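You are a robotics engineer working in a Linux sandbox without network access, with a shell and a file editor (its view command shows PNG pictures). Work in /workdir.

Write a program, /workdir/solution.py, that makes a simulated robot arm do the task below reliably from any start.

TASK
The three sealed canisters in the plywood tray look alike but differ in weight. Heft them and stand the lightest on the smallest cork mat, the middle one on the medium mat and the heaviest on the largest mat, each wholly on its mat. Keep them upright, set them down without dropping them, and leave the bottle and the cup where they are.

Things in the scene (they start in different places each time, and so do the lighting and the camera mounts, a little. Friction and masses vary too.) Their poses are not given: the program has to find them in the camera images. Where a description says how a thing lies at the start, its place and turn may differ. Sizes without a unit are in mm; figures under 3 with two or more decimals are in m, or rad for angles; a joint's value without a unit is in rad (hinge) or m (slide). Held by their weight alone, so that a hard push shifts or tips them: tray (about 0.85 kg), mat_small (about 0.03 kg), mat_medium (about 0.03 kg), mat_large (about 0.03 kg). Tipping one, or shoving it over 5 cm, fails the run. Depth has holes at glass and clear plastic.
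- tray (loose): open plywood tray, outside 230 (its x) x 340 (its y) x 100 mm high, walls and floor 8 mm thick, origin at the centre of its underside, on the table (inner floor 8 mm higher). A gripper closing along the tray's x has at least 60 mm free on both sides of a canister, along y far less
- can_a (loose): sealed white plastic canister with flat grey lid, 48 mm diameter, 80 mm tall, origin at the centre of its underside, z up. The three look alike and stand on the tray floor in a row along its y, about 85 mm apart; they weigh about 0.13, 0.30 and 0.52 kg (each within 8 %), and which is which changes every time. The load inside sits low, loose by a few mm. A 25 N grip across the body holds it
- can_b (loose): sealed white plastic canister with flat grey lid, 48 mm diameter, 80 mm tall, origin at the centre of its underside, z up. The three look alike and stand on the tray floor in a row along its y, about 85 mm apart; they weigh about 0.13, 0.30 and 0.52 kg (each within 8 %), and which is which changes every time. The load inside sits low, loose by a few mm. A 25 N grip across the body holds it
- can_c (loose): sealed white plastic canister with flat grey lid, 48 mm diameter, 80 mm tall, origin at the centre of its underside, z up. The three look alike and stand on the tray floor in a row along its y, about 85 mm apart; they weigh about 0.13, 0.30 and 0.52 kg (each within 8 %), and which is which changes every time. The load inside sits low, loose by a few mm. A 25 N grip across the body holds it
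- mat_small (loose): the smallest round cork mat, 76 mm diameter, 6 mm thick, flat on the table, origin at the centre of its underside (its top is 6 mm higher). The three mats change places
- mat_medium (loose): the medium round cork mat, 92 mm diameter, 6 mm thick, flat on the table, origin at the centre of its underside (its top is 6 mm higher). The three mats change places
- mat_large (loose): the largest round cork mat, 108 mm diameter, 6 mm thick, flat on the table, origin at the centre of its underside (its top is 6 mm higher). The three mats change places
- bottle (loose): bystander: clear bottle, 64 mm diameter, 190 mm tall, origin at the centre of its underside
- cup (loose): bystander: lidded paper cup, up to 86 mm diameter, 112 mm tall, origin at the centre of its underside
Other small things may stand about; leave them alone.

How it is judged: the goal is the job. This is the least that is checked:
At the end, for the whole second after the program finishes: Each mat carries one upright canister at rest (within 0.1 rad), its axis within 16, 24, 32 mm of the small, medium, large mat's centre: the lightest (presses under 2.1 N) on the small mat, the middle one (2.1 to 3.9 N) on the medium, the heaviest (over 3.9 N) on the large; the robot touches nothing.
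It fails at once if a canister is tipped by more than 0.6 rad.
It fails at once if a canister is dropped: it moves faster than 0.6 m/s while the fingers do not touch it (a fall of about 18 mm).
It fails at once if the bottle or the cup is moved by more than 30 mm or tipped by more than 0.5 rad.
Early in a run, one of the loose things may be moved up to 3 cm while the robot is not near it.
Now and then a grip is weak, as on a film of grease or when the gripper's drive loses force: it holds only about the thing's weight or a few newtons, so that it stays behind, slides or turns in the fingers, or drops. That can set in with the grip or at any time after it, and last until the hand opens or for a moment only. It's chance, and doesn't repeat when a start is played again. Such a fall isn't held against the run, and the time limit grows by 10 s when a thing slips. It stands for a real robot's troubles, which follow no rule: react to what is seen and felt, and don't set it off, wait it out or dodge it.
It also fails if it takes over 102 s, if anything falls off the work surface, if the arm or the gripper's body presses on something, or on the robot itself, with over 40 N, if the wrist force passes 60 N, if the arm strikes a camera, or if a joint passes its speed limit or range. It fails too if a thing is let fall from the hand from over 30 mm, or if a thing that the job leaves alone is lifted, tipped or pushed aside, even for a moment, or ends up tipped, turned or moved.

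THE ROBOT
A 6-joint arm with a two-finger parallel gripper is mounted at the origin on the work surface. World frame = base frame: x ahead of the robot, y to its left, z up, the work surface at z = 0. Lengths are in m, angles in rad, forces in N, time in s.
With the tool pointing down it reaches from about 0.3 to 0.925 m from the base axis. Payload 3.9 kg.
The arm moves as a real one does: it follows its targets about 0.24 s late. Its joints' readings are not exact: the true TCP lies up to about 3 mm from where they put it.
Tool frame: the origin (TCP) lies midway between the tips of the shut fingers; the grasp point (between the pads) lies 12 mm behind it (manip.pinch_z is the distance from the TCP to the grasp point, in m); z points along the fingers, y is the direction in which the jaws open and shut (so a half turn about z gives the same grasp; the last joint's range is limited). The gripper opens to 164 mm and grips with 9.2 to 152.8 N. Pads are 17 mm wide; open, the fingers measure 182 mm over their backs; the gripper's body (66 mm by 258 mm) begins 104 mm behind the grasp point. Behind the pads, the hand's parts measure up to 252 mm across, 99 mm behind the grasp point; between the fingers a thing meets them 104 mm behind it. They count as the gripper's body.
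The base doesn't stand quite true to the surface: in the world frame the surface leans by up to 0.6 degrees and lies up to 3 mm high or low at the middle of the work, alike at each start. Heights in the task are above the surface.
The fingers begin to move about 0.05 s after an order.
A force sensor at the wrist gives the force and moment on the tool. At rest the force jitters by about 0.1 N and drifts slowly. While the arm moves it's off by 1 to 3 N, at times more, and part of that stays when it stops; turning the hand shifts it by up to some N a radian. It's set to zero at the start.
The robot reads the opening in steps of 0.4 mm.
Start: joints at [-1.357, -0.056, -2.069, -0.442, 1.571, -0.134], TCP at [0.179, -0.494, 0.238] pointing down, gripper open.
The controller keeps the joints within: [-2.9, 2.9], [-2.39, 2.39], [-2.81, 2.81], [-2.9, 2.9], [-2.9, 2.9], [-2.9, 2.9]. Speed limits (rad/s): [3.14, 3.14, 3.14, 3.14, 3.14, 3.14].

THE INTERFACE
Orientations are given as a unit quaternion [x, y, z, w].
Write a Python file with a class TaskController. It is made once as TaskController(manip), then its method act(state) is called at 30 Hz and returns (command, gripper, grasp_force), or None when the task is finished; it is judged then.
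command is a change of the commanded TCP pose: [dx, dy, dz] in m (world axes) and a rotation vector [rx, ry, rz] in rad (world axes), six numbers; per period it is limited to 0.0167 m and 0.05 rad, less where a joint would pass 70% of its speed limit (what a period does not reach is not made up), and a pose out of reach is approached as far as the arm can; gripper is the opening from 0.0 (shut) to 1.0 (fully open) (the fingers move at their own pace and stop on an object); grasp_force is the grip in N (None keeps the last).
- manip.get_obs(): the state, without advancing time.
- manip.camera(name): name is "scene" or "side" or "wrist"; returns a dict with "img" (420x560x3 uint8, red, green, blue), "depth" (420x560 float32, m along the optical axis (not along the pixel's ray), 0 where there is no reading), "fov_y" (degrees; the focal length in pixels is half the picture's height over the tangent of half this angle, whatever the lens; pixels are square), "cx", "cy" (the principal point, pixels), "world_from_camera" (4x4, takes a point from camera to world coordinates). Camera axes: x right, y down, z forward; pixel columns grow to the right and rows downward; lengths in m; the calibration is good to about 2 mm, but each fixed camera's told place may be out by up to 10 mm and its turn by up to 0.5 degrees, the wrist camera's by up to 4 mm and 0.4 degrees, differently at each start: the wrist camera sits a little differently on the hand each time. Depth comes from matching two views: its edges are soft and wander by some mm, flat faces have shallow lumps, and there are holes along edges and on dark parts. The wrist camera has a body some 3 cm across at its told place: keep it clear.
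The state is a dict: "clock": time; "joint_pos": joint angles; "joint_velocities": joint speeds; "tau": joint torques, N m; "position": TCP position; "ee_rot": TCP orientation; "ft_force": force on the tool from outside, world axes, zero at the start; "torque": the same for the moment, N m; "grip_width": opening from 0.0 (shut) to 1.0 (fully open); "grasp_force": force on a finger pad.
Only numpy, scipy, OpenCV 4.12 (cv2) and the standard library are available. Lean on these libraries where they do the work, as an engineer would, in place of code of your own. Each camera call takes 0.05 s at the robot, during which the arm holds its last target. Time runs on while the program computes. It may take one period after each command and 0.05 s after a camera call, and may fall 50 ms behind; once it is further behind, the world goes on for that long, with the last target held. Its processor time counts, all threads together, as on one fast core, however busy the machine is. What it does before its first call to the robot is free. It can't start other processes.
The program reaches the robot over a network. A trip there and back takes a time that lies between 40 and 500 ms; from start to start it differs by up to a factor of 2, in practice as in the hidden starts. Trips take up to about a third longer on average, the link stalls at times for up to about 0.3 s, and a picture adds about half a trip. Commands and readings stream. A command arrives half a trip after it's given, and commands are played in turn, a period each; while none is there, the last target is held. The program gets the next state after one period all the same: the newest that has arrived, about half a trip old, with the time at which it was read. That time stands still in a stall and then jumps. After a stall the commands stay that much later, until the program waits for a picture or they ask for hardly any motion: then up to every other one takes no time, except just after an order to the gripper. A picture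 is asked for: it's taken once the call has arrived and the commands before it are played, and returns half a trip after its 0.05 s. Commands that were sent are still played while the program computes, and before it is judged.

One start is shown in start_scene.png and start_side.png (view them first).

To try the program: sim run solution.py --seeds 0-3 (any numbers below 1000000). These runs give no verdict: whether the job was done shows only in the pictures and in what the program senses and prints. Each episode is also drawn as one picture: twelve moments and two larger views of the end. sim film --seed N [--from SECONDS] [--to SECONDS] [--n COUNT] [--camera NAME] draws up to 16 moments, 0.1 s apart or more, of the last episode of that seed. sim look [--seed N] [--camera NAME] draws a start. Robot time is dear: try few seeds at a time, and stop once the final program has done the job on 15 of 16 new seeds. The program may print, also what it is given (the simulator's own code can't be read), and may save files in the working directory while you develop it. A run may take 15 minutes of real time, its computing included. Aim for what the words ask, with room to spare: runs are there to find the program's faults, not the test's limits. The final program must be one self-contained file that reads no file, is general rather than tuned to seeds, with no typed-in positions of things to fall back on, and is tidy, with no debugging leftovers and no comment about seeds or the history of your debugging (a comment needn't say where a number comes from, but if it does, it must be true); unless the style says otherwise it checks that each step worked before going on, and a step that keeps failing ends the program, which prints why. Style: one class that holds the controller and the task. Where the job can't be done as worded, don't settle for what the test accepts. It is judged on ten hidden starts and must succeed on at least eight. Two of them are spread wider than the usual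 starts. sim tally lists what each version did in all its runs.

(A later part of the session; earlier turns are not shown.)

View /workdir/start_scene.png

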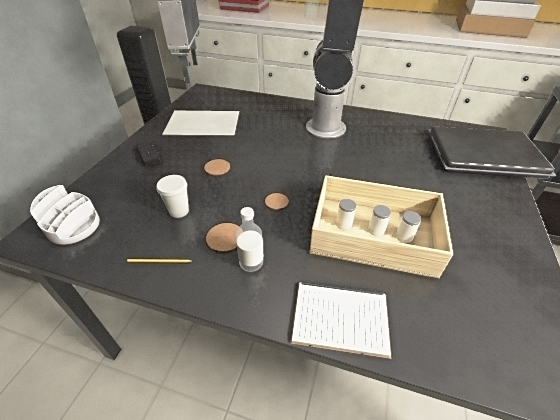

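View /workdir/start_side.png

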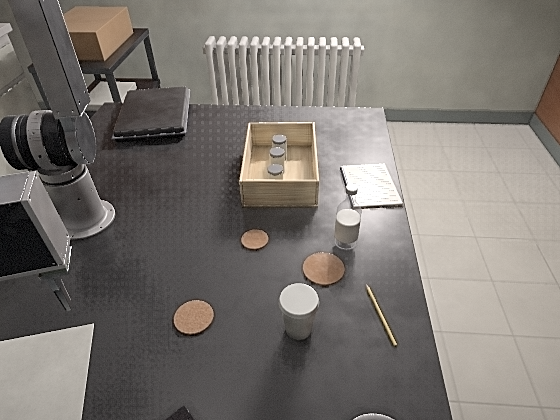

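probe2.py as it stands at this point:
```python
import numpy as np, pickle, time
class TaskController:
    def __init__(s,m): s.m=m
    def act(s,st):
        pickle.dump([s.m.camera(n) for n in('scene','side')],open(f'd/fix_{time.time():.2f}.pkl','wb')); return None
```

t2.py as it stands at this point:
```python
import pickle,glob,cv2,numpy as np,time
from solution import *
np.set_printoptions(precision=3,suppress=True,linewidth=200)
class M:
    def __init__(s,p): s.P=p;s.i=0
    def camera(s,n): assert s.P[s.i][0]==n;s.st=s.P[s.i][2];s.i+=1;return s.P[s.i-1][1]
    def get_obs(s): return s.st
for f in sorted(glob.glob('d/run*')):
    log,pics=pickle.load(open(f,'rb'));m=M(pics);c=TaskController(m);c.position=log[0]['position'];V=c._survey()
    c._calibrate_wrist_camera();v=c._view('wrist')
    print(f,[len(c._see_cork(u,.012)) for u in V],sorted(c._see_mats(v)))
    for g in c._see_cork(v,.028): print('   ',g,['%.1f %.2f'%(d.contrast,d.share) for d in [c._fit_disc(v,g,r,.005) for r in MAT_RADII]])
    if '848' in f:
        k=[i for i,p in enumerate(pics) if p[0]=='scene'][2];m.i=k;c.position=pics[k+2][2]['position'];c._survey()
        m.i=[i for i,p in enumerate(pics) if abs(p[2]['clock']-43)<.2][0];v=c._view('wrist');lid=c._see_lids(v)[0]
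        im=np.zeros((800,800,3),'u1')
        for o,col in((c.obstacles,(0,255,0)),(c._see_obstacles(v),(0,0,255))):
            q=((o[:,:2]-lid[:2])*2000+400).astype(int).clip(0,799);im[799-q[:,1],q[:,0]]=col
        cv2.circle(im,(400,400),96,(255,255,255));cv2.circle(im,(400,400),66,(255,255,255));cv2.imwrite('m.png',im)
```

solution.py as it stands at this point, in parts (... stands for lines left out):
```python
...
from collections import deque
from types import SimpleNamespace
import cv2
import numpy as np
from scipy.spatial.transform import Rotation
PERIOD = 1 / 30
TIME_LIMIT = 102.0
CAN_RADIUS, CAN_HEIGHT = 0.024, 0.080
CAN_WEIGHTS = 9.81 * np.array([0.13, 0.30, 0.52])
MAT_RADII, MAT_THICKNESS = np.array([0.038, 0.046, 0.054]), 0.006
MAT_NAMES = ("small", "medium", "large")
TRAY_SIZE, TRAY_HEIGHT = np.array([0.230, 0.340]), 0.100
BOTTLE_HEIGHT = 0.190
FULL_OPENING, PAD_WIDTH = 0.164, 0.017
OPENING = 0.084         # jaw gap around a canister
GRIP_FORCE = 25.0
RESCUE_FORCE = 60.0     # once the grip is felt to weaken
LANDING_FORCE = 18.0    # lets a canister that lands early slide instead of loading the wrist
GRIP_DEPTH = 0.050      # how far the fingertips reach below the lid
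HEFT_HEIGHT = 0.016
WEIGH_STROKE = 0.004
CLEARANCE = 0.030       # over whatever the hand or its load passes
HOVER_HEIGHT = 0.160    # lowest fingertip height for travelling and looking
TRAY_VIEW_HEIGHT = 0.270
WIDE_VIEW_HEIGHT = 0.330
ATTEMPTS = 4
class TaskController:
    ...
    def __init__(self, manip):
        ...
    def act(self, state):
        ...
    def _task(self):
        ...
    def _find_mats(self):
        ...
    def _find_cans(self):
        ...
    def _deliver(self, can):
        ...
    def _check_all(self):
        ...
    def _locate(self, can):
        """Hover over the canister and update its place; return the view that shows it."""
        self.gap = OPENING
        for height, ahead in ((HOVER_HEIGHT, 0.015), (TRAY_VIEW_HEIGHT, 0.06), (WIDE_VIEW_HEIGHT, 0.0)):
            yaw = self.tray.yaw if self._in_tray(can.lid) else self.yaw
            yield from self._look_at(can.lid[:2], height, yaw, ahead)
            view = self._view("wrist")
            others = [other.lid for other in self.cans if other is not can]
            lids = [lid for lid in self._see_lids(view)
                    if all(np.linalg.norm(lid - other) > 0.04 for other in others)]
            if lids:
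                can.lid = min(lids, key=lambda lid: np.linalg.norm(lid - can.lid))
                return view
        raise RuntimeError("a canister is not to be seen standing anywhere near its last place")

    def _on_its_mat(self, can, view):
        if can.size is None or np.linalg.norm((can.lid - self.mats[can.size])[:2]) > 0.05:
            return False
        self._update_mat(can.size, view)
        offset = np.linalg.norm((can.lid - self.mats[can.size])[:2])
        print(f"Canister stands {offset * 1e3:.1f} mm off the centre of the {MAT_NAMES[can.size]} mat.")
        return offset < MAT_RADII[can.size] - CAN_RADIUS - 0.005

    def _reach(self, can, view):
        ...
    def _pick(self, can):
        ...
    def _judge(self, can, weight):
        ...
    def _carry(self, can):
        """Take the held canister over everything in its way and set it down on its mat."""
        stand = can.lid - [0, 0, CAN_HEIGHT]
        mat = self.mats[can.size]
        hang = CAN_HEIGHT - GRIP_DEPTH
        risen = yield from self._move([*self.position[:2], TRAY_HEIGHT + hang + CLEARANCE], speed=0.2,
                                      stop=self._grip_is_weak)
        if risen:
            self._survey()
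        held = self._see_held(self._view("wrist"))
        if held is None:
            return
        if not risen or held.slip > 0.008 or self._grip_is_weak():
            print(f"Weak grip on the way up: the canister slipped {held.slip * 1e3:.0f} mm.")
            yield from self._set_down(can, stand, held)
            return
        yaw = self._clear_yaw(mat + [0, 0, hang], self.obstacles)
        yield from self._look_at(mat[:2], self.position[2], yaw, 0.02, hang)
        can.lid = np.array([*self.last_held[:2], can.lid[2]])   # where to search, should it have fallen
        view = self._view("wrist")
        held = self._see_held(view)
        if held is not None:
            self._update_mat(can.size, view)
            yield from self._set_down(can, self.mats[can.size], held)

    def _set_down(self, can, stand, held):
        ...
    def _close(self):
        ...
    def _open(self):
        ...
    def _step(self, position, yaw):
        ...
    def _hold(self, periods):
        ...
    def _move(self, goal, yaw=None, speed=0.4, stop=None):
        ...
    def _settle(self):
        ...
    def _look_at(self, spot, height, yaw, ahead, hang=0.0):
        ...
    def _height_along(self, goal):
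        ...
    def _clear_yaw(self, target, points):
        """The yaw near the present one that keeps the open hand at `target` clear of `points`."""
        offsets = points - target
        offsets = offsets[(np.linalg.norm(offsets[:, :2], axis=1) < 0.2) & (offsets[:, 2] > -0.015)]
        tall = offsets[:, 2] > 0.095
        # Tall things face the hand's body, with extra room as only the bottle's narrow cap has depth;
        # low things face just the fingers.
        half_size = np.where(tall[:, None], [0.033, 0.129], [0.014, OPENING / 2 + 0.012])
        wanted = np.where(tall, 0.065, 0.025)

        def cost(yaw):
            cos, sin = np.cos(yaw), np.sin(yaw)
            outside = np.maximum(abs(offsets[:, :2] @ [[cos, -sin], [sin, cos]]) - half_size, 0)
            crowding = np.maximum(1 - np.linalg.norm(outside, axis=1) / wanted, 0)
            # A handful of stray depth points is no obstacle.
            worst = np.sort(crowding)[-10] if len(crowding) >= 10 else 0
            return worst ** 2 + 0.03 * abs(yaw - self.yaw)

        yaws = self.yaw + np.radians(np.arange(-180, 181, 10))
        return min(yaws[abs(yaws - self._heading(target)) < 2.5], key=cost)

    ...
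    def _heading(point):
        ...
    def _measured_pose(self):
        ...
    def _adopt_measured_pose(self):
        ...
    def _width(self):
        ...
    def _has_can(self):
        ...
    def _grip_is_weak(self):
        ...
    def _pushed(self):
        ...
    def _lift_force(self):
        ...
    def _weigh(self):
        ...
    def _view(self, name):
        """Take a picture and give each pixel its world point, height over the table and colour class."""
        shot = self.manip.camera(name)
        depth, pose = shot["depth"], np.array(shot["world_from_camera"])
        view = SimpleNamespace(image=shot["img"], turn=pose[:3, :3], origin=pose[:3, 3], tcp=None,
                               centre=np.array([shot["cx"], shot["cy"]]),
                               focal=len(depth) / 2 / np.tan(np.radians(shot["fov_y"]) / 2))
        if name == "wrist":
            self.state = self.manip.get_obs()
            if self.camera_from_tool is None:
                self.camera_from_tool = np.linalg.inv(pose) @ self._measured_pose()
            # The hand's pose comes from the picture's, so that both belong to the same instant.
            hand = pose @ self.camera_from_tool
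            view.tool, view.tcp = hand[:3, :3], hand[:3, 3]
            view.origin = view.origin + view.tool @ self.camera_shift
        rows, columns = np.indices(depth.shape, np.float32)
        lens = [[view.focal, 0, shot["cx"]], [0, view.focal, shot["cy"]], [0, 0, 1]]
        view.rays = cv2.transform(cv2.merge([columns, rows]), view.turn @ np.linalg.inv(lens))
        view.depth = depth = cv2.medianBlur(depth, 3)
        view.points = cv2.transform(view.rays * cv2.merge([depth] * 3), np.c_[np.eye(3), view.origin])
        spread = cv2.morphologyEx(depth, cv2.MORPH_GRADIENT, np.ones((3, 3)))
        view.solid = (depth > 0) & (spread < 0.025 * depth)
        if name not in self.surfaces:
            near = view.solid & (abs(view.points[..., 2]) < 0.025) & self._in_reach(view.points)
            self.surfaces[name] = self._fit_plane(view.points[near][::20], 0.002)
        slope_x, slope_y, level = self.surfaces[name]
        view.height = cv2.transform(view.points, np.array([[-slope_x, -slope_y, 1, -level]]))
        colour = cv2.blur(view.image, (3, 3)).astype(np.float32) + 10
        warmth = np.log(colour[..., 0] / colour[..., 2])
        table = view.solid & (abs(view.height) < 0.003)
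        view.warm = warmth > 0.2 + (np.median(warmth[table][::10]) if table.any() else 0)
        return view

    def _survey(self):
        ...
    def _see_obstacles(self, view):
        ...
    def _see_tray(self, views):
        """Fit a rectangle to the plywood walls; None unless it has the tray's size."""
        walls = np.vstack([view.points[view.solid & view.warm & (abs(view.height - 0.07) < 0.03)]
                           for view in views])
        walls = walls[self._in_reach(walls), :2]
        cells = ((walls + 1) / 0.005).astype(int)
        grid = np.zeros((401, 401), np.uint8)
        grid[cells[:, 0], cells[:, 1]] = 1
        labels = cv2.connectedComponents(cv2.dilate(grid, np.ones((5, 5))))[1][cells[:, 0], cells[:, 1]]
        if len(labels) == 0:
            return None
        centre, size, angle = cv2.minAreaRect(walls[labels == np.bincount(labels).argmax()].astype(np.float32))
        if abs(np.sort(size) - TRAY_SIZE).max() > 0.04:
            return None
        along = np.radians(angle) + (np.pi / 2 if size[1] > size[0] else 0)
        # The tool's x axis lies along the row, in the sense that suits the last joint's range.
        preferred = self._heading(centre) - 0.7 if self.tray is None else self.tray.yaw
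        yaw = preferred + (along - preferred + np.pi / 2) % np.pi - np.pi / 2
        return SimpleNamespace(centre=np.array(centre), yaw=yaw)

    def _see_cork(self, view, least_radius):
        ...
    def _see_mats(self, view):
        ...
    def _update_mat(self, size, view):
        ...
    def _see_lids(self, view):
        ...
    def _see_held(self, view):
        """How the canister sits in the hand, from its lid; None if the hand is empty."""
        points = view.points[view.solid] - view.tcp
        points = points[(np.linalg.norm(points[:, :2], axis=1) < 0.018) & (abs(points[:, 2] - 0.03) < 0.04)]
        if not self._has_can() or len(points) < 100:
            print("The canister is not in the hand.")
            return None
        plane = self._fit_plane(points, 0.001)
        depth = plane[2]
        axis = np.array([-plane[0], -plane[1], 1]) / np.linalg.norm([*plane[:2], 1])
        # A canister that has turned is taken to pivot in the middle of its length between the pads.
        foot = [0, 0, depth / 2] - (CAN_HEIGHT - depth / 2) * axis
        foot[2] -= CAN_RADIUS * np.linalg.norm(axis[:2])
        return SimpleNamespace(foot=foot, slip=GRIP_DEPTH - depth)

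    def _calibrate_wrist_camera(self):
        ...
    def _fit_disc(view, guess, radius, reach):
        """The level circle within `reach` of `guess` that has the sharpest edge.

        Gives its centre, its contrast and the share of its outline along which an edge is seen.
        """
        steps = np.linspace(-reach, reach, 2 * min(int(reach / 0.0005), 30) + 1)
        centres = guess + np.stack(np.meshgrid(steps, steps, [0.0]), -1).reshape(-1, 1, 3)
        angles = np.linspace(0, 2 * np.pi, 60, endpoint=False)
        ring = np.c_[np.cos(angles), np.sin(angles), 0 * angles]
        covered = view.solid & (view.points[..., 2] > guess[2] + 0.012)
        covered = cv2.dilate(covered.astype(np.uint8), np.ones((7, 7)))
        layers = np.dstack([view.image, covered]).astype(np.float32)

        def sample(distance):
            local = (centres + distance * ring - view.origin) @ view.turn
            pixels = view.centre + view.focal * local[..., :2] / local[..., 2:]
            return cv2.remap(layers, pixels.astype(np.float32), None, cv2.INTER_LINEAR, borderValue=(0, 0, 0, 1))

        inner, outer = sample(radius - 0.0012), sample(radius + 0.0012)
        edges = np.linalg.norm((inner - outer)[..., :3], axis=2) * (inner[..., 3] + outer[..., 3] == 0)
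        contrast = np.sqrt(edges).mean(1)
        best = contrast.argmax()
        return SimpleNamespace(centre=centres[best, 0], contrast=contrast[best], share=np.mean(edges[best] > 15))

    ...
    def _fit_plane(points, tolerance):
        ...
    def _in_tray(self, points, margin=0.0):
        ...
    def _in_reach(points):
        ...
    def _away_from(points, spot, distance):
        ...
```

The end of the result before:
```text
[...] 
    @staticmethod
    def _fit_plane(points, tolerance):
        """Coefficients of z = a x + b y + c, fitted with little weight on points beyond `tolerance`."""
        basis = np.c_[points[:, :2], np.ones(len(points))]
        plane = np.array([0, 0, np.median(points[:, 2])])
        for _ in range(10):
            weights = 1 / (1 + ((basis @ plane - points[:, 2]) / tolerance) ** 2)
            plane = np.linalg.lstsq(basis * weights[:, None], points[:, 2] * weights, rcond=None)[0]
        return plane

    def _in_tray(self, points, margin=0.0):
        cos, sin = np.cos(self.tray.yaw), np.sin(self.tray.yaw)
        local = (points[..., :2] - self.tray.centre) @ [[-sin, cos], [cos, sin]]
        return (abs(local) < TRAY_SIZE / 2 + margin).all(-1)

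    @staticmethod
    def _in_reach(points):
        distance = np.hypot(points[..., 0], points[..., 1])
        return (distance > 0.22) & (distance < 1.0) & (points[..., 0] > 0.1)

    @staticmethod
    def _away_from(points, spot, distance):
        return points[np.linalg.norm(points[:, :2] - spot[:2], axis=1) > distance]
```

```bash
cd /workdir; python3 - <<'E'
s=open('solution.py').read()
def rep(a,b):
    global s
    assert s.count(a)==1,a
    s=s.replace(a,b)
rep('''        points = view.points[view.solid] - view.tcp
        points = points[(np''','''        if not self._has_can():
            print("The canister is not in the hand.")
            return None
        points = view.points[view.solid] - view.tcp
        points = points[(np''')
rep('''        if not self._has_can() or len(points) < 100:
            print("The canister is not in the hand.")
            return None
''','''        if len(points) < 50:
            print("The canister's lid is not between the fingers.")
            yield_placeholder
''')
rep('''            print("The canister's lid is not between the fingers.")
            yield_placeholder
''','''            raise RuntimeError("the fingers hold something, but no lid is in sight between them")
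''')
rep("self.position[2], yaw, 0.02, hang)","self.position[2], yaw, 0.04, hang)")
rep('''            self._update_mat(can.size, view)
            yield from self._set_down(can, self.mats[can.size], held)
''','''            self._update_mat(can.size, view)
            mat = self.mats[can.size]
            yield from self._move(self.position, self._clear_yaw(mat + [0, 0, hang], self.obstacles))
            yield from self._set_down(can, mat, held)
''')
rep("contrast = np.sqrt(edges).mean(1)","contrast = np.sqrt(np.maximum(edges - 6, 0)).mean(1)     # less the picture's grain")
rep("< 2.5], key","< 2.4], key")
rep('''"a canister is not to be seen standing anywhere near its last place"''','''"no upright canister is in sight near its last place; it may have toppled"''')
open('solution.py','w').write(s)
E
sim run solution.py --seeds 100-107
```

```text
seed 100: ran (65.24 s, 0.26 s of it while the program computed)
  peaks (forces smoothed over 0.04 s; joint_speed as a share of its limit): {'wrist_N': 13.24, 'joint_speed': 0.53}
  printed:
    The canister weighs 5.57 N: large mat.
    Canister stands 1.2 mm off the centre of the large mat.
    The canister weighs 1.15 N: small mat.
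    Canister stands 0.8 mm off the centre of the small mat.
    The canister weighs 2.86 N: medium mat.
    Canister stands 1.5 mm off the centre of the medium mat.
    Done: each canister stands on its mat.
seed 101: ran (69.19 s, 0.56 s of it while the program computed)
  peaks (forces smoothed over 0.04 s; joint_speed as a share of its limit): {'wrist_N': 13.55, 'joint_speed': 0.45}
  printed:
    The canister weighs 1.44 N: small mat.
    Canister stands 1.0 mm off the centre of the small mat.
    The canister weighs 2.81 N: medium mat.
    Canister stands 2.1 mm off the centre of the medium mat.
    The canister weighs 5.37 N: large mat.
    Canister stands 1.5 mm off the centre of the large mat.
    Canister stands 1.0 mm off the centre of the small mat.
    Done: each canister stands on its mat.
seed 102: ran (68.09 s, 0.34 s of it while the program computed)
  peaks (forces smoothed over 0.04 s; joint_speed as a share of its limit): {'wrist_N': 9.79, 'joint_speed': 0.42}
  printed:
    The canister weighs 1.27 N: small mat.
    Canister stands 1.5 mm off the centre of the small mat.
    The canister weighs 3.32 N: medium mat.
    Canister stands 0.7 mm off the centre of the medium mat.
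    The canister weighs 5.09 N: large mat.
    Canister stands 1.5 mm off the centre of the large mat.
    Canister stands 1.8 mm off the centre of the large mat.
    Done: each canister stands on its mat.
seed 103: ran (1.89 s)
  peaks (forces smoothed over 0.04 s; joint_speed as a share of its limit): {'wrist_N': 0.04, 'joint_speed': 0.0}
  printed:
    Stopped: the tray is not in sight.
seed 104: ran (67.65 s, 0.35 s of it while the program computed)
  peaks (forces smoothed over 0.04 s; joint_speed as a share of its limit): {'wrist_N': 11.89, 'joint_speed': 0.56}
  printed:
    The canister weighs 2.99 N: medium mat.
    Canister stands 0.4 mm off the centre of the medium mat.
    The canister weighs 1.67 N: small mat.
    Canister stands 2.1 mm off the centre of the small mat.
    The canister weighs 5.08 N: large mat.
    Canister stands 2.8 mm off the centre of the large mat.
    Done: each canister stands on its mat.
seed 105: ran (66.33 s, 0.38 s of it while the program computed)
  peaks (forces smoothed over 0.04 s; joint_speed as a share of its limit): {'wrist_N': 12.47, 'joint_speed': 0.53}
  printed:
    The canister weighs 3.22 N: medium mat.
    Canister stands 1.8 mm off the centre of the medium mat.
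    The canister weighs 1.21 N: small mat.
    Canister stands 2.3 mm off the centre of the small mat.
    The canister weighs 5.03 N: large mat.
    Canister stands 1.3 mm off the centre of the large mat.
    Canister stands 1.3 mm off the centre of the large mat.
    Done: each canister stands on its mat.
seed 106: ran (73.78 s, 0.16 s of it while the program computed)
  peaks (forces smoothed over 0.04 s; joint_speed as a share of its limit): {'wrist_N': 12.5, 'joint_speed': 0.38}
  printed:
    The canister weighs 2.89 N: medium mat.
    Canister stands 1.0 mm off the centre of the medium mat.
    The canister weighs 1.13 N: small mat.
    Canister stands 1.7 mm off the centre of the small mat.
    The canister weighs 5.42 N: large mat.
    Canister stands 1.4 mm off the centre of the large mat.
    Canister stands 4.0 mm off the centre of the small mat.
    Done: each canister stands on its mat.
seed 107: ran (67.75 s, 0.3 s of it while the program computed)
  peaks (forces smoothed over 0.04 s; joint_speed as a share of its limit): {'wrist_N': 10.29, 'joint_speed': 0.5}
  printed:
    The canister weighs 5.17 N: large mat.
    Canister stands 2.8 mm off the centre of the large mat.
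    The canister weighs 1.39 N: small mat.
    Canister stands 1.2 mm off the centre of the small mat.
    The canister weighs 3.11 N: medium mat.
    Canister stands 2.2 mm off the centre of the medium mat.
    Done: each canister stands on its mat.
seed 100 drawn, picture: /workdir/pics/film_44_100.png
seed 101 drawn, picture: /workdir/pics/film_44_101.png
seed 102 drawn, picture: /workdir/pics/film_44_102.png
seed 104 drawn, picture: /workdir/pics/film_44_104.png
seed 105 drawn, picture: /workdir/pics/film_44_105.png
seed 106 drawn, picture: /workdir/pics/film_44_106.png
seed 107 drawn, picture: /workdir/pics/film_44_107.png
8 run
```

```bash
cd /workdir; mkdir -p old; mv d/fix* old/; sim run probe2.py --seeds 103 | grep -c ran; mv d/fix* d/bad103.pkl; sim run probe2.py --seeds 200-229 | grep -c ran; mv old/fix* d/
cat > t3.py <<'E'
import pickle,glob,cv2,numpy as np,time
from solution import *
np.set_printoptions(precision=3,suppress=True,linewidth=160)
class M:
    def camera(s,n): return s.p[n]
ims=[]
for f in ['d/bad103.pkl']+sorted(glob.glob('d/fix*')):
    m=M();m.p=dict(zip(('scene','side'),pickle.load(open(f,'rb'))))
    c=TaskController(m);c.position=np.array([.18,-.49,.24]);V=[c._view(n) for n in('scene','side')]
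    o=[]
    for v in V:
        col=cv2.blur(v.image,(3,3)).astype('f4')+10;w=np.log(col[...,0]/col[...,2]);t=np.median(w[v.solid&(abs(v.height)<.003)])
        k=v.solid&(abs(v.height-.05)<.02)&c._in_reach(v.points)&(v.points[...,1]>0)&(v.points[...,0]>.25)&(v.points[...,0]<.72)
        o+=[round(float(t),2),np.percentile(w[k]-t,[30,50,80])]
    c.tray=c._see_tray(V)
    print(f[-9:],c.tray is not None,*o,[len(c._see_cork(v,.012)) for v in V] if c.tray else '')
    if 'bad' in f: cv2.imwrite('m.png',np.vstack([np.hstack([v.image[...,::-1],v.image[...,::-1]*v.warm[...,None]]) for v in V]))
    ims.append(cv2.resize(V[0].image[60:340,:,::-1],None,fx=.55,fy=.55,interpolation=cv2.INTER_AREA))
cv2.imwrite('w.png',np.vstack([np.hstack(ims[i:i+6]) for i in range(0,42,6)]))
E
python3 t3.py
```

View /workdir/m.png

View /workdir/w.png

```text
1
30
ad103.pkl False 0.08 [0.344 0.364 0.397] 0.04 [0.314 0.33  0.391] 
52.84.pkl True 0.05 [0.25  0.347 0.478] 0.02 [0.299 0.326 0.409] [4, 3]
53.75.pkl True 0.05 [0.245 0.28  0.388] 0.03 [0.275 0.289 0.352] [3, 3]
53.86.pkl True 0.06 [0.32  0.338 0.394] 0.02 [0.287 0.3   0.363] [3, 3]
54.85.pkl True 0.03 [0.303 0.318 0.419] 0.04 [0.284 0.3   0.357] [3, 3]
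56.76.pkl True 0.06 [0.283 0.304 0.382] 0.04 [0.25  0.282 0.315] [3, 3]
57.59.pkl True 0.04 [0.299 0.312 0.378] 0.02 [0.328 0.355 0.392] [3, 4]
58.35.pkl True 0.06 [0.309 0.327 0.445] 0.04 [0.344 0.373 0.395] [3, 3]
60.07.pkl True 0.05 [0.316 0.343 0.478] 0.02 [0.258 0.335 0.39 ] [3, 3]
61.44.pkl True 0.07 [0.312 0.329 0.437] 0.05 [0.21  0.222 0.28 ] [3, 3]
62.68.pkl True 0.06 [0.254 0.293 0.35 ] 0.05 [0.277 0.295 0.351] [3, 3]
63.17.pkl True 0.06 [0.31  0.331 0.482] 0.04 [0.218 0.239 0.324] [4, 3]
64.26.pkl True 0.07 [0.198 0.372 0.473] 0.05 [0.264 0.289 0.373] [3, 3]
17.30.pkl True 0.04 [0.323 0.348 0.441] 0.03 [0.28  0.351 0.397] [3, 3]
17.36.pkl True 0.08 [0.359 0.385 0.556] 0.04 [0.249 0.27  0.385] [4, 3]
17.43.pkl True 0.06 [0.302 0.324 0.401] 0.02 [0.289 0.307 0.355] [2, 3]
17.48.pkl True 0.05 [0.315 0.334 0.38 ] 0.03 [0.259 0.272 0.338] [3, 3]
20.74.pkl True 0.04 [0.32  0.347 0.5  ] 0.04 [0.27  0.281 0.351] [3, 3]
21.02.pkl True 0.07 [0.336 0.352 0.457] 0.04 [0.326 0.351 0.373] [2, 3]
21.35.pkl True 0.04 [0.33  0.35  0.483] 0.03 [0.366 0.383 0.411] [3, 3]
24.25.pkl True 0.04 [0.28  0.306 0.397] 0.03 [0.267 0.286 0.342] [3, 3]
24.79.pkl True 0.06 [0.347 0.372 0.511] 0.04 [0.262 0.362 0.407] [2, 3]
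24.81.pkl True 0.07 [0.238 0.256 0.288] 0.04 [0.244 0.261 0.306] [3, 3]
25.17.pkl True 0.06 [0.275 0.298 0.437] 0.03 [0.289 0.3   0.336] [2, 3]
28.73.pkl True 0.04 [0.299 0.314 0.347] 0.02 [0.27  0.303 0.355] [3, 3]
28.78.pkl True 0.06 [0.34  0.367 0.529] 0.04 [0.232 0.243 0.299] [2, 3]
28.86.pkl True 0.04 [0.245 0.283 0.333] 0.03 [0.258 0.289 0.338] [3, 3]
29.06.pkl True 0.06 [0.288 0.306 0.341] 0.04 [0.23  0.272 0.3  ] [3, 3]
32.33.pkl True 0.07 [0.357 0.379 0.515] 0.04 [0.309 0.332 0.426] [3, 3]
32.45.pkl True 0.06 [0.234 0.246 0.287] 0.04 [0.259 0.299 0.337] [3, 3]
32.95.pkl True 0.05 [0.371 0.391 0.465] 0.04 [0.291 0.304 0.359] [3, 3]
33.03.pkl True 0.05 [0.309 0.337 0.439] 0.03 [0.289 0.356 0.38 ] [2, 3]
35.59.pkl True 0.05 [0.355 0.419 0.478] 0.04 [0.326 0.341 0.404] [3, 3]
35.93.pkl True 0.06 [0.295 0.32  0.393] 0.03 [0.332 0.348 0.379] [2, 3]
36.27.pkl True 0.04 [0.304 0.327 0.374] 0.02 [0.283 0.337 0.373] [3, 3]
36.62.pkl True 0.03 [0.288 0.31  0.351] 0.02 [0.27  0.287 0.329] [3, 3]
38.62.pkl True 0.06 [0.322 0.342 0.474] 0.03 [0.275 0.316 0.385] [3, 3]
39.11.pkl True 0.04 [0.325 0.348 0.447] 0.04 [0.289 0.345 0.38 ] [3, 3]
39.46.pkl True 0.05 [0.329 0.346 0.386] 0.04 [0.31  0.379 0.432] [3, 3]
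39.99.pkl True 0.04 [0.395 0.425 0.511] 0.04 [0.309 0.324 0.366] [3, 3]
41.77.pkl True 0.07 [0.296 0.321 0.442] 0.03 [0.305 0.333 0.383] [3, 3]
42.11.pkl True 0.07 [0.369 0.389 0.512] 0.04 [0.352 0.386 0.476] [3, 3]
```

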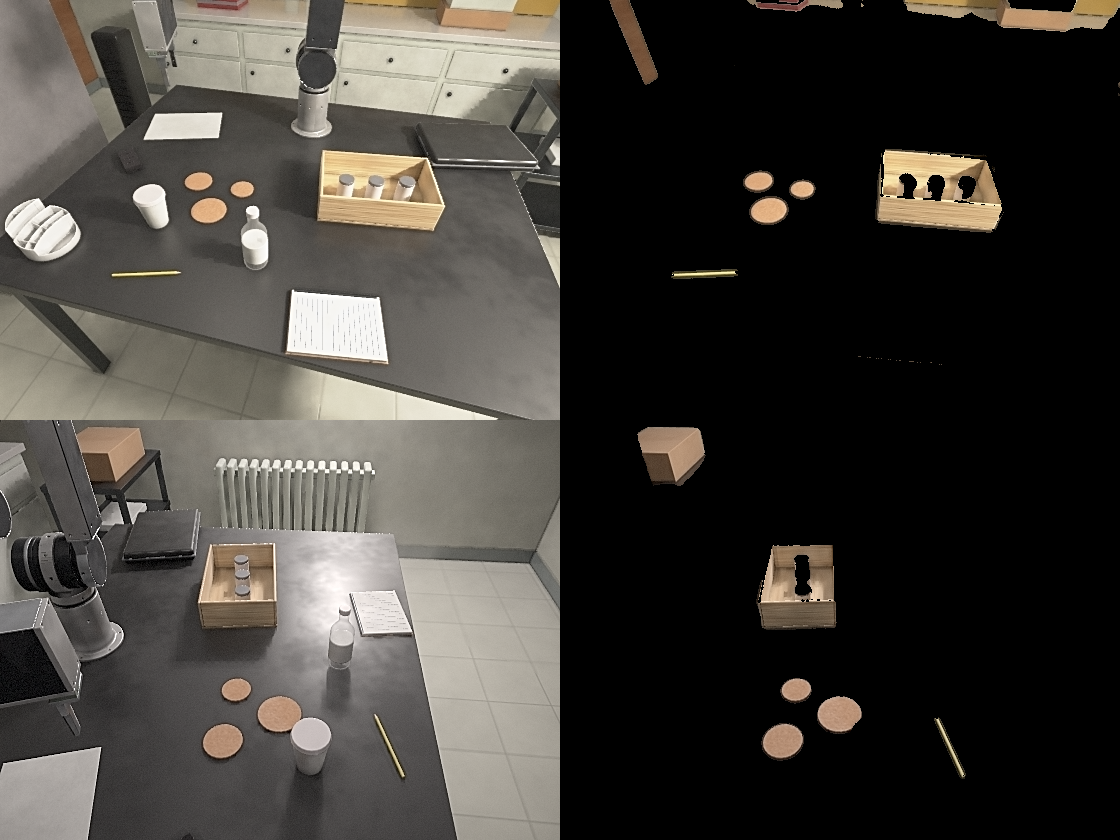

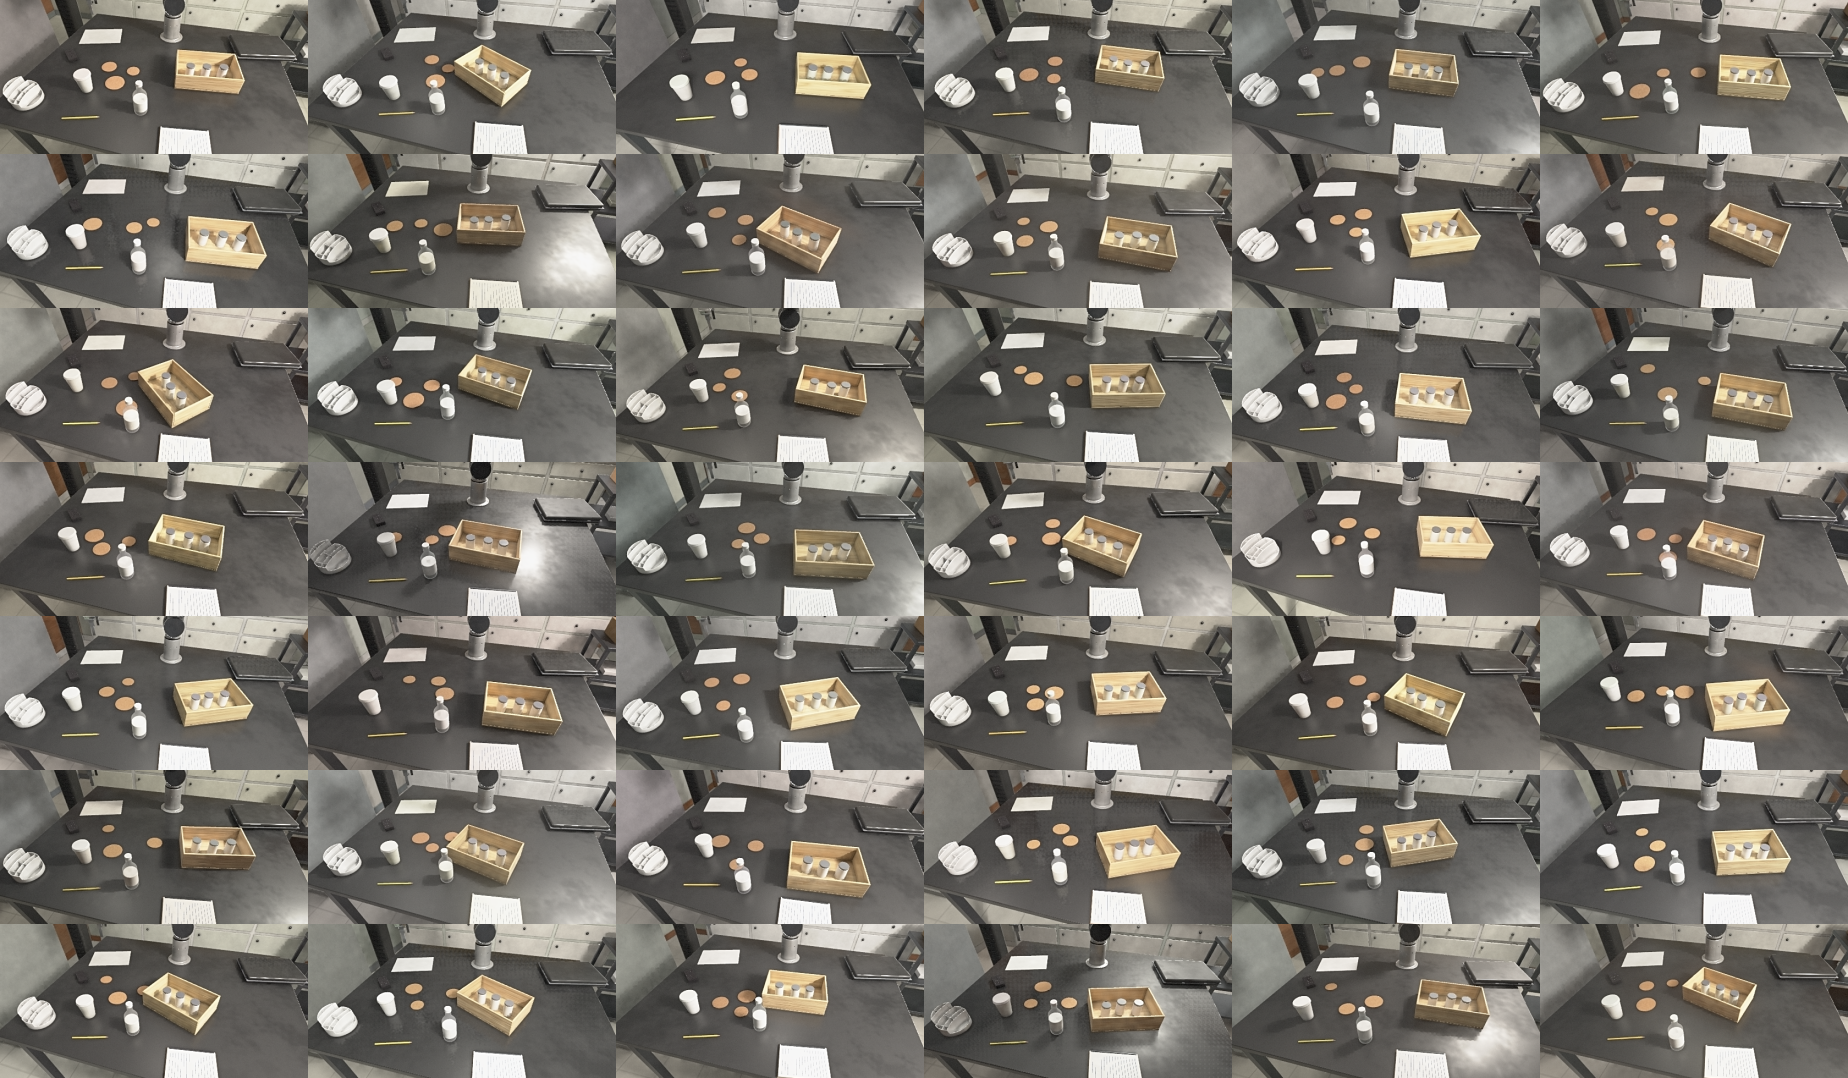

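```bash
cd /workdir; python3 - <<'E'
s=open('solution.py').read()
def rep(a,b):
    global s
    assert s.count(a)==1,a
    s=s.replace(a,b)
def between(a,b,new):
    global s
    i=s.index(a);j=s.index(b,i);s=s[:i]+new+s[j:]
open('sol_old.py','w').write(s.replace("        if abs(np.sort(size)","        self.dbg=(np.sort(size),centre,angle%90)\n        if abs(np.sort(size)"))
between("        centre, size, angle = cv2.minAreaRect","        # The tool's x axis lies",'''        walls = walls[labels == np.bincount(labels).argmax()][::4]

        def outline(angle):
            """Rotation and corners of the box at `angle` around all but a few stray wall points."""
            turn = np.array([[np.cos(angle), -np.sin(angle)], [np.sin(angle), np.cos(angle)]])
            return turn, np.percentile(walls @ turn, [2, 98], axis=0)

        angle = min(np.radians(np.arange(0, 90, 1.5)), key=lambda a: np.ptp(outline(a)[1], axis=0).prod())
        turn, corners = outline(angle)
        centre, size = turn @ corners.mean(0), corners[1] - corners[0]
        if abs(np.sort(size) - TRAY_SIZE).max() > 0.05:
            return None
        along = angle + (np.pi / 2 if size[1] > size[0] else 0)
''')
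rep("centre=np.array(centre), yaw=yaw","centre=centre, yaw=yaw")
rep("warmth > 0.2 +","warmth > 0.16 +")
open('solution.py','w').write(s)
open('sol_new.py','w').write(s.replace("        if abs(np.sort(size)","        self.dbg=(np.sort(size),centre,np.degrees(angle))\n        if abs(np.sort(size)"))
E
cat > t4.py <<'E'
import pickle,glob,cv2,numpy as np,time,sol_old,sol_new
np.set_printoptions(precision=3,suppress=True,linewidth=160)
class M:
    def camera(s,n): return s.p[n]
for f in ['d/bad103.pkl']+sorted(glob.glob('d/fix*')):
    m=M();m.p=dict(zip(('scene','side'),pickle.load(open(f,'rb'))));o=[]
    for S in (sol_old,sol_new):
        c=S.TaskController(m);V=[c._view(n) for n in('scene','side')];t=time.process_time();c.tray=c._see_tray(V);o+=[c.dbg[0],np.array(c.dbg[1]),round(c.dbg[2],1),'|']
    print(*o,'%.3f'%(time.process_time()-t),[len(c._see_cork(v,.012)) for v in V])
E
python3 t4.py; sed -i "s/for f in sorted(glob.glob('d\/run\*')):/for f in [g for g in sorted(glob.glob('d\/run*')) if '4940' not in g]:/; s/if '848' in f/if 0/" t2.py; python3 t2.py | grep pkl
```

```text
[0.238 0.384] [0.393 0.282] 6.5 | [0.232 0.339] [0.395 0.271] 7.5 | 0.011 [5, 3]
[0.253 0.344] [0.494 0.126] 58.5 | [0.239 0.336] [0.497 0.122] 58.5 | 0.012 [4, 3]
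[0.238 0.359] [0.458 0.3  ] 6.2 | [0.228 0.339] [0.461 0.294] 6.0 | 0.011 [5, 3]
[0.232 0.351] [0.416 0.236] 2.4 | [0.226 0.336] [0.417 0.232] 1.5 | 0.011 [3, 3]
[0.24  0.349] [0.45  0.178] 4.0 | [0.228 0.337] [0.456 0.174] 4.5 | 0.011 [3, 3]
[0.238 0.35 ] [0.451 0.297] 5.2 | [0.227 0.34 ] [0.453 0.295] 6.0 | 0.011 [3, 3]
[0.239 0.352] [0.531 0.323] 7.9 | [0.226 0.335] [0.536 0.318] 7.5 | 0.011 [5, 3]
[0.237 0.352] [0.455 0.138] 11.3 | [0.228 0.338] [0.458 0.137] 9.0 | 0.011 [3, 3]
[0.241 0.346] [0.557 0.122] 68.1 | [0.231 0.338] [0.558 0.12 ] 67.5 | 0.012 [3, 3]
[0.241 0.349] [0.535 0.274] 89.0 | [0.23  0.338] [0.539 0.272] 88.5 | 0.011 [3, 3]
[0.236 0.351] [0.474 0.257] 23.3 | [0.227 0.337] [0.479 0.254] 22.5 | 0.011 [5, 4]
[0.246 0.352] [0.511 0.282] 71.8 | [0.238 0.339] [0.513 0.279] 72.0 | 0.011 [5, 3]
[0.238 0.347] [0.544 0.09 ] 46.2 | [0.23  0.338] [0.544 0.087] 46.5 | 0.012 [3, 3]
[0.249 0.349] [0.453 0.138] 78.0 | [0.236 0.339] [0.455 0.135] 78.0 | 0.011 [4, 3]
[0.242 0.351] [0.466 0.322] 85.9 | [0.227 0.336] [0.464 0.317] 85.5 | 0.010 [4, 3]
[0.236 0.36 ] [0.502 0.237] 13.7 | [0.226 0.337] [0.503 0.234] 13.5 | 0.011 [2, 3]
[0.233 0.346] [0.557 0.222] 4.5 | [0.226 0.336] [0.558 0.222] 6.0 | 0.012 [3, 3]
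[0.24  0.348] [0.556 0.253] 2.9 | [0.227 0.341] [0.56  0.252] 1.5 | 0.012 [3, 3]
[0.237 0.348] [0.533 0.147] 84.6 | [0.228 0.338] [0.533 0.145] 85.5 | 0.011 [4, 3]
[0.237 0.349] [0.529 0.136] 87.0 | [0.229 0.336] [0.532 0.134] 87.0 | 0.011 [3, 4]
[0.236 0.349] [0.584 0.277] 8.2 | [0.227 0.338] [0.589 0.275] 9.0 | 0.012 [3, 3]
[0.238 0.347] [0.544 0.124] 71.6 | [0.229 0.338] [0.544 0.121] 72.0 | 0.012 [2, 3]
[0.235 0.351] [0.413 0.313] 14.1 | [0.228 0.337] [0.413 0.31 ] 13.5 | 0.011 [3, 3]
[0.236 0.354] [0.57  0.173] 82.3 | [0.228 0.342] [0.571 0.169] 82.5 | 0.011 [2, 3]
[0.244 0.351] [0.484 0.287] 22.9 | [0.236 0.345] [0.487 0.288] 22.5 | 0.012 [3, 3]
[0.233 0.353] [0.565 0.304] 2.2 | [0.226 0.335] [0.567 0.302] 3.0 | 0.011 [4, 3]
[0.232 0.35 ] [0.548 0.241] 22.8 | [0.226 0.345] [0.548 0.24 ] 22.5 | 0.012 [6, 3]
[0.238 0.35 ] [0.473 0.238] 17.0 | [0.228 0.34 ] [0.476 0.237] 18.0 | 0.012 [4, 3]
[0.241 0.361] [0.539 0.187] 69.2 | [0.232 0.342] [0.539 0.18 ] 69.0 | 0.012 [3, 3]
[0.237 0.366] [0.57  0.241] 22.2 | [0.228 0.336] [0.575 0.23 ] 22.5 | 0.012 [6, 3]
[0.237 0.349] [0.451 0.303] 10.7 | [0.229 0.335] [0.454 0.299] 10.5 | 0.011 [3, 3]
[0.244 0.346] [0.546 0.105] 75.9 | [0.231 0.337] [0.547 0.101] 75.0 | 0.013 [2, 3]
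[0.238 0.353] [0.602 0.256] 8.2 | [0.228 0.346] [0.606 0.256] 9.0 | 0.011 [3, 3]
[0.236 0.351] [0.533 0.247] 25.3 | [0.229 0.342] [0.535 0.246] 25.5 | 0.014 [3, 4]
[0.245 0.354] [0.489 0.139] 24.0 | [0.234 0.342] [0.493 0.136] 24.0 | 0.011 [2, 3]
[0.234 0.351] [0.529 0.282] 13.8 | [0.227 0.339] [0.532 0.283] 13.5 | 0.011 [3, 3]
[0.238 0.348] [0.504 0.095] 65.9 | [0.231 0.334] [0.505 0.093] 66.0 | 0.012 [4, 3]
[0.244 0.349] [0.486 0.147] 62.9 | [0.233 0.34 ] [0.487 0.144] 63.0 | 0.013 [5, 3]
[0.24  0.348] [0.445 0.108] 3.7 | [0.235 0.337] [0.447 0.106] 4.5 | 0.011 [4, 3]
[0.235 0.352] [0.522 0.212] 15.5 | [0.227 0.341] [0.524 0.212] 16.5 | 0.011 [3, 5]
[0.236 0.353] [0.454 0.309] 0.5 | [0.23  0.341] [0.456 0.306] 1.5 | 0.011 [3, 3]
[0.252 0.348] [0.456 0.101] 70.0 | [0.242 0.337] [0.458 0.097] 70.5 | 0.012 [3, 3]
d/run_1799214089_816.pkl [4, 3] [0, 1, 2]
d/run_1799214274_152.pkl [3, 3] [0, 1, 2]
d/run_1799214277_440.pkl [3, 3] [0]
d/run_1799214280_416.pkl [3, 3] [0, 2]
d/run_1799214284_232.pkl [5, 3] [1]
d/run_1799214401_664.pkl [3, 3] [0, 1, 2]
d/run_1799214409_320.pkl [5, 4] [0, 1, 2]
d/run_1799214419_368.pkl [5, 3] [0, 1, 2]
d/run_1799214422_928.pkl [3, 3] [0, 1, 2]
d/run_1799214482_848.pkl [3, 3] [0, 1, 2]
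d/run_1799214500_832.pkl [4, 3] [0, 1, 2]
d/run_1799214701_256.pkl [5, 3] [0, 1, 2]
d/run_1799214706_808.pkl [3, 3] [0, 1, 2]
d/run_1799214708_248.pkl [3, 3] [0, 1, 2]
d/run_1799214710_720.pkl [6, 3] [0, 1, 2]
d/run_1799214779_88.pkl [3, 3] [0, 1, 2]
d/run_1799214798_504.pkl [3, 3] [0, 1, 2]
d/run_1799214799_216.pkl [6, 3] [0, 1, 2]
d/run_1799214801_352.pkl [3, 3] [0, 1, 2]
d/run_1799214970_352.pkl [3, 3] [0, 1, 2]
d/run_1799214970_496.pkl [3, 3] [0, 1, 2]
d/run_1799215040_712.pkl [3, 3] [0, 1, 2]
```

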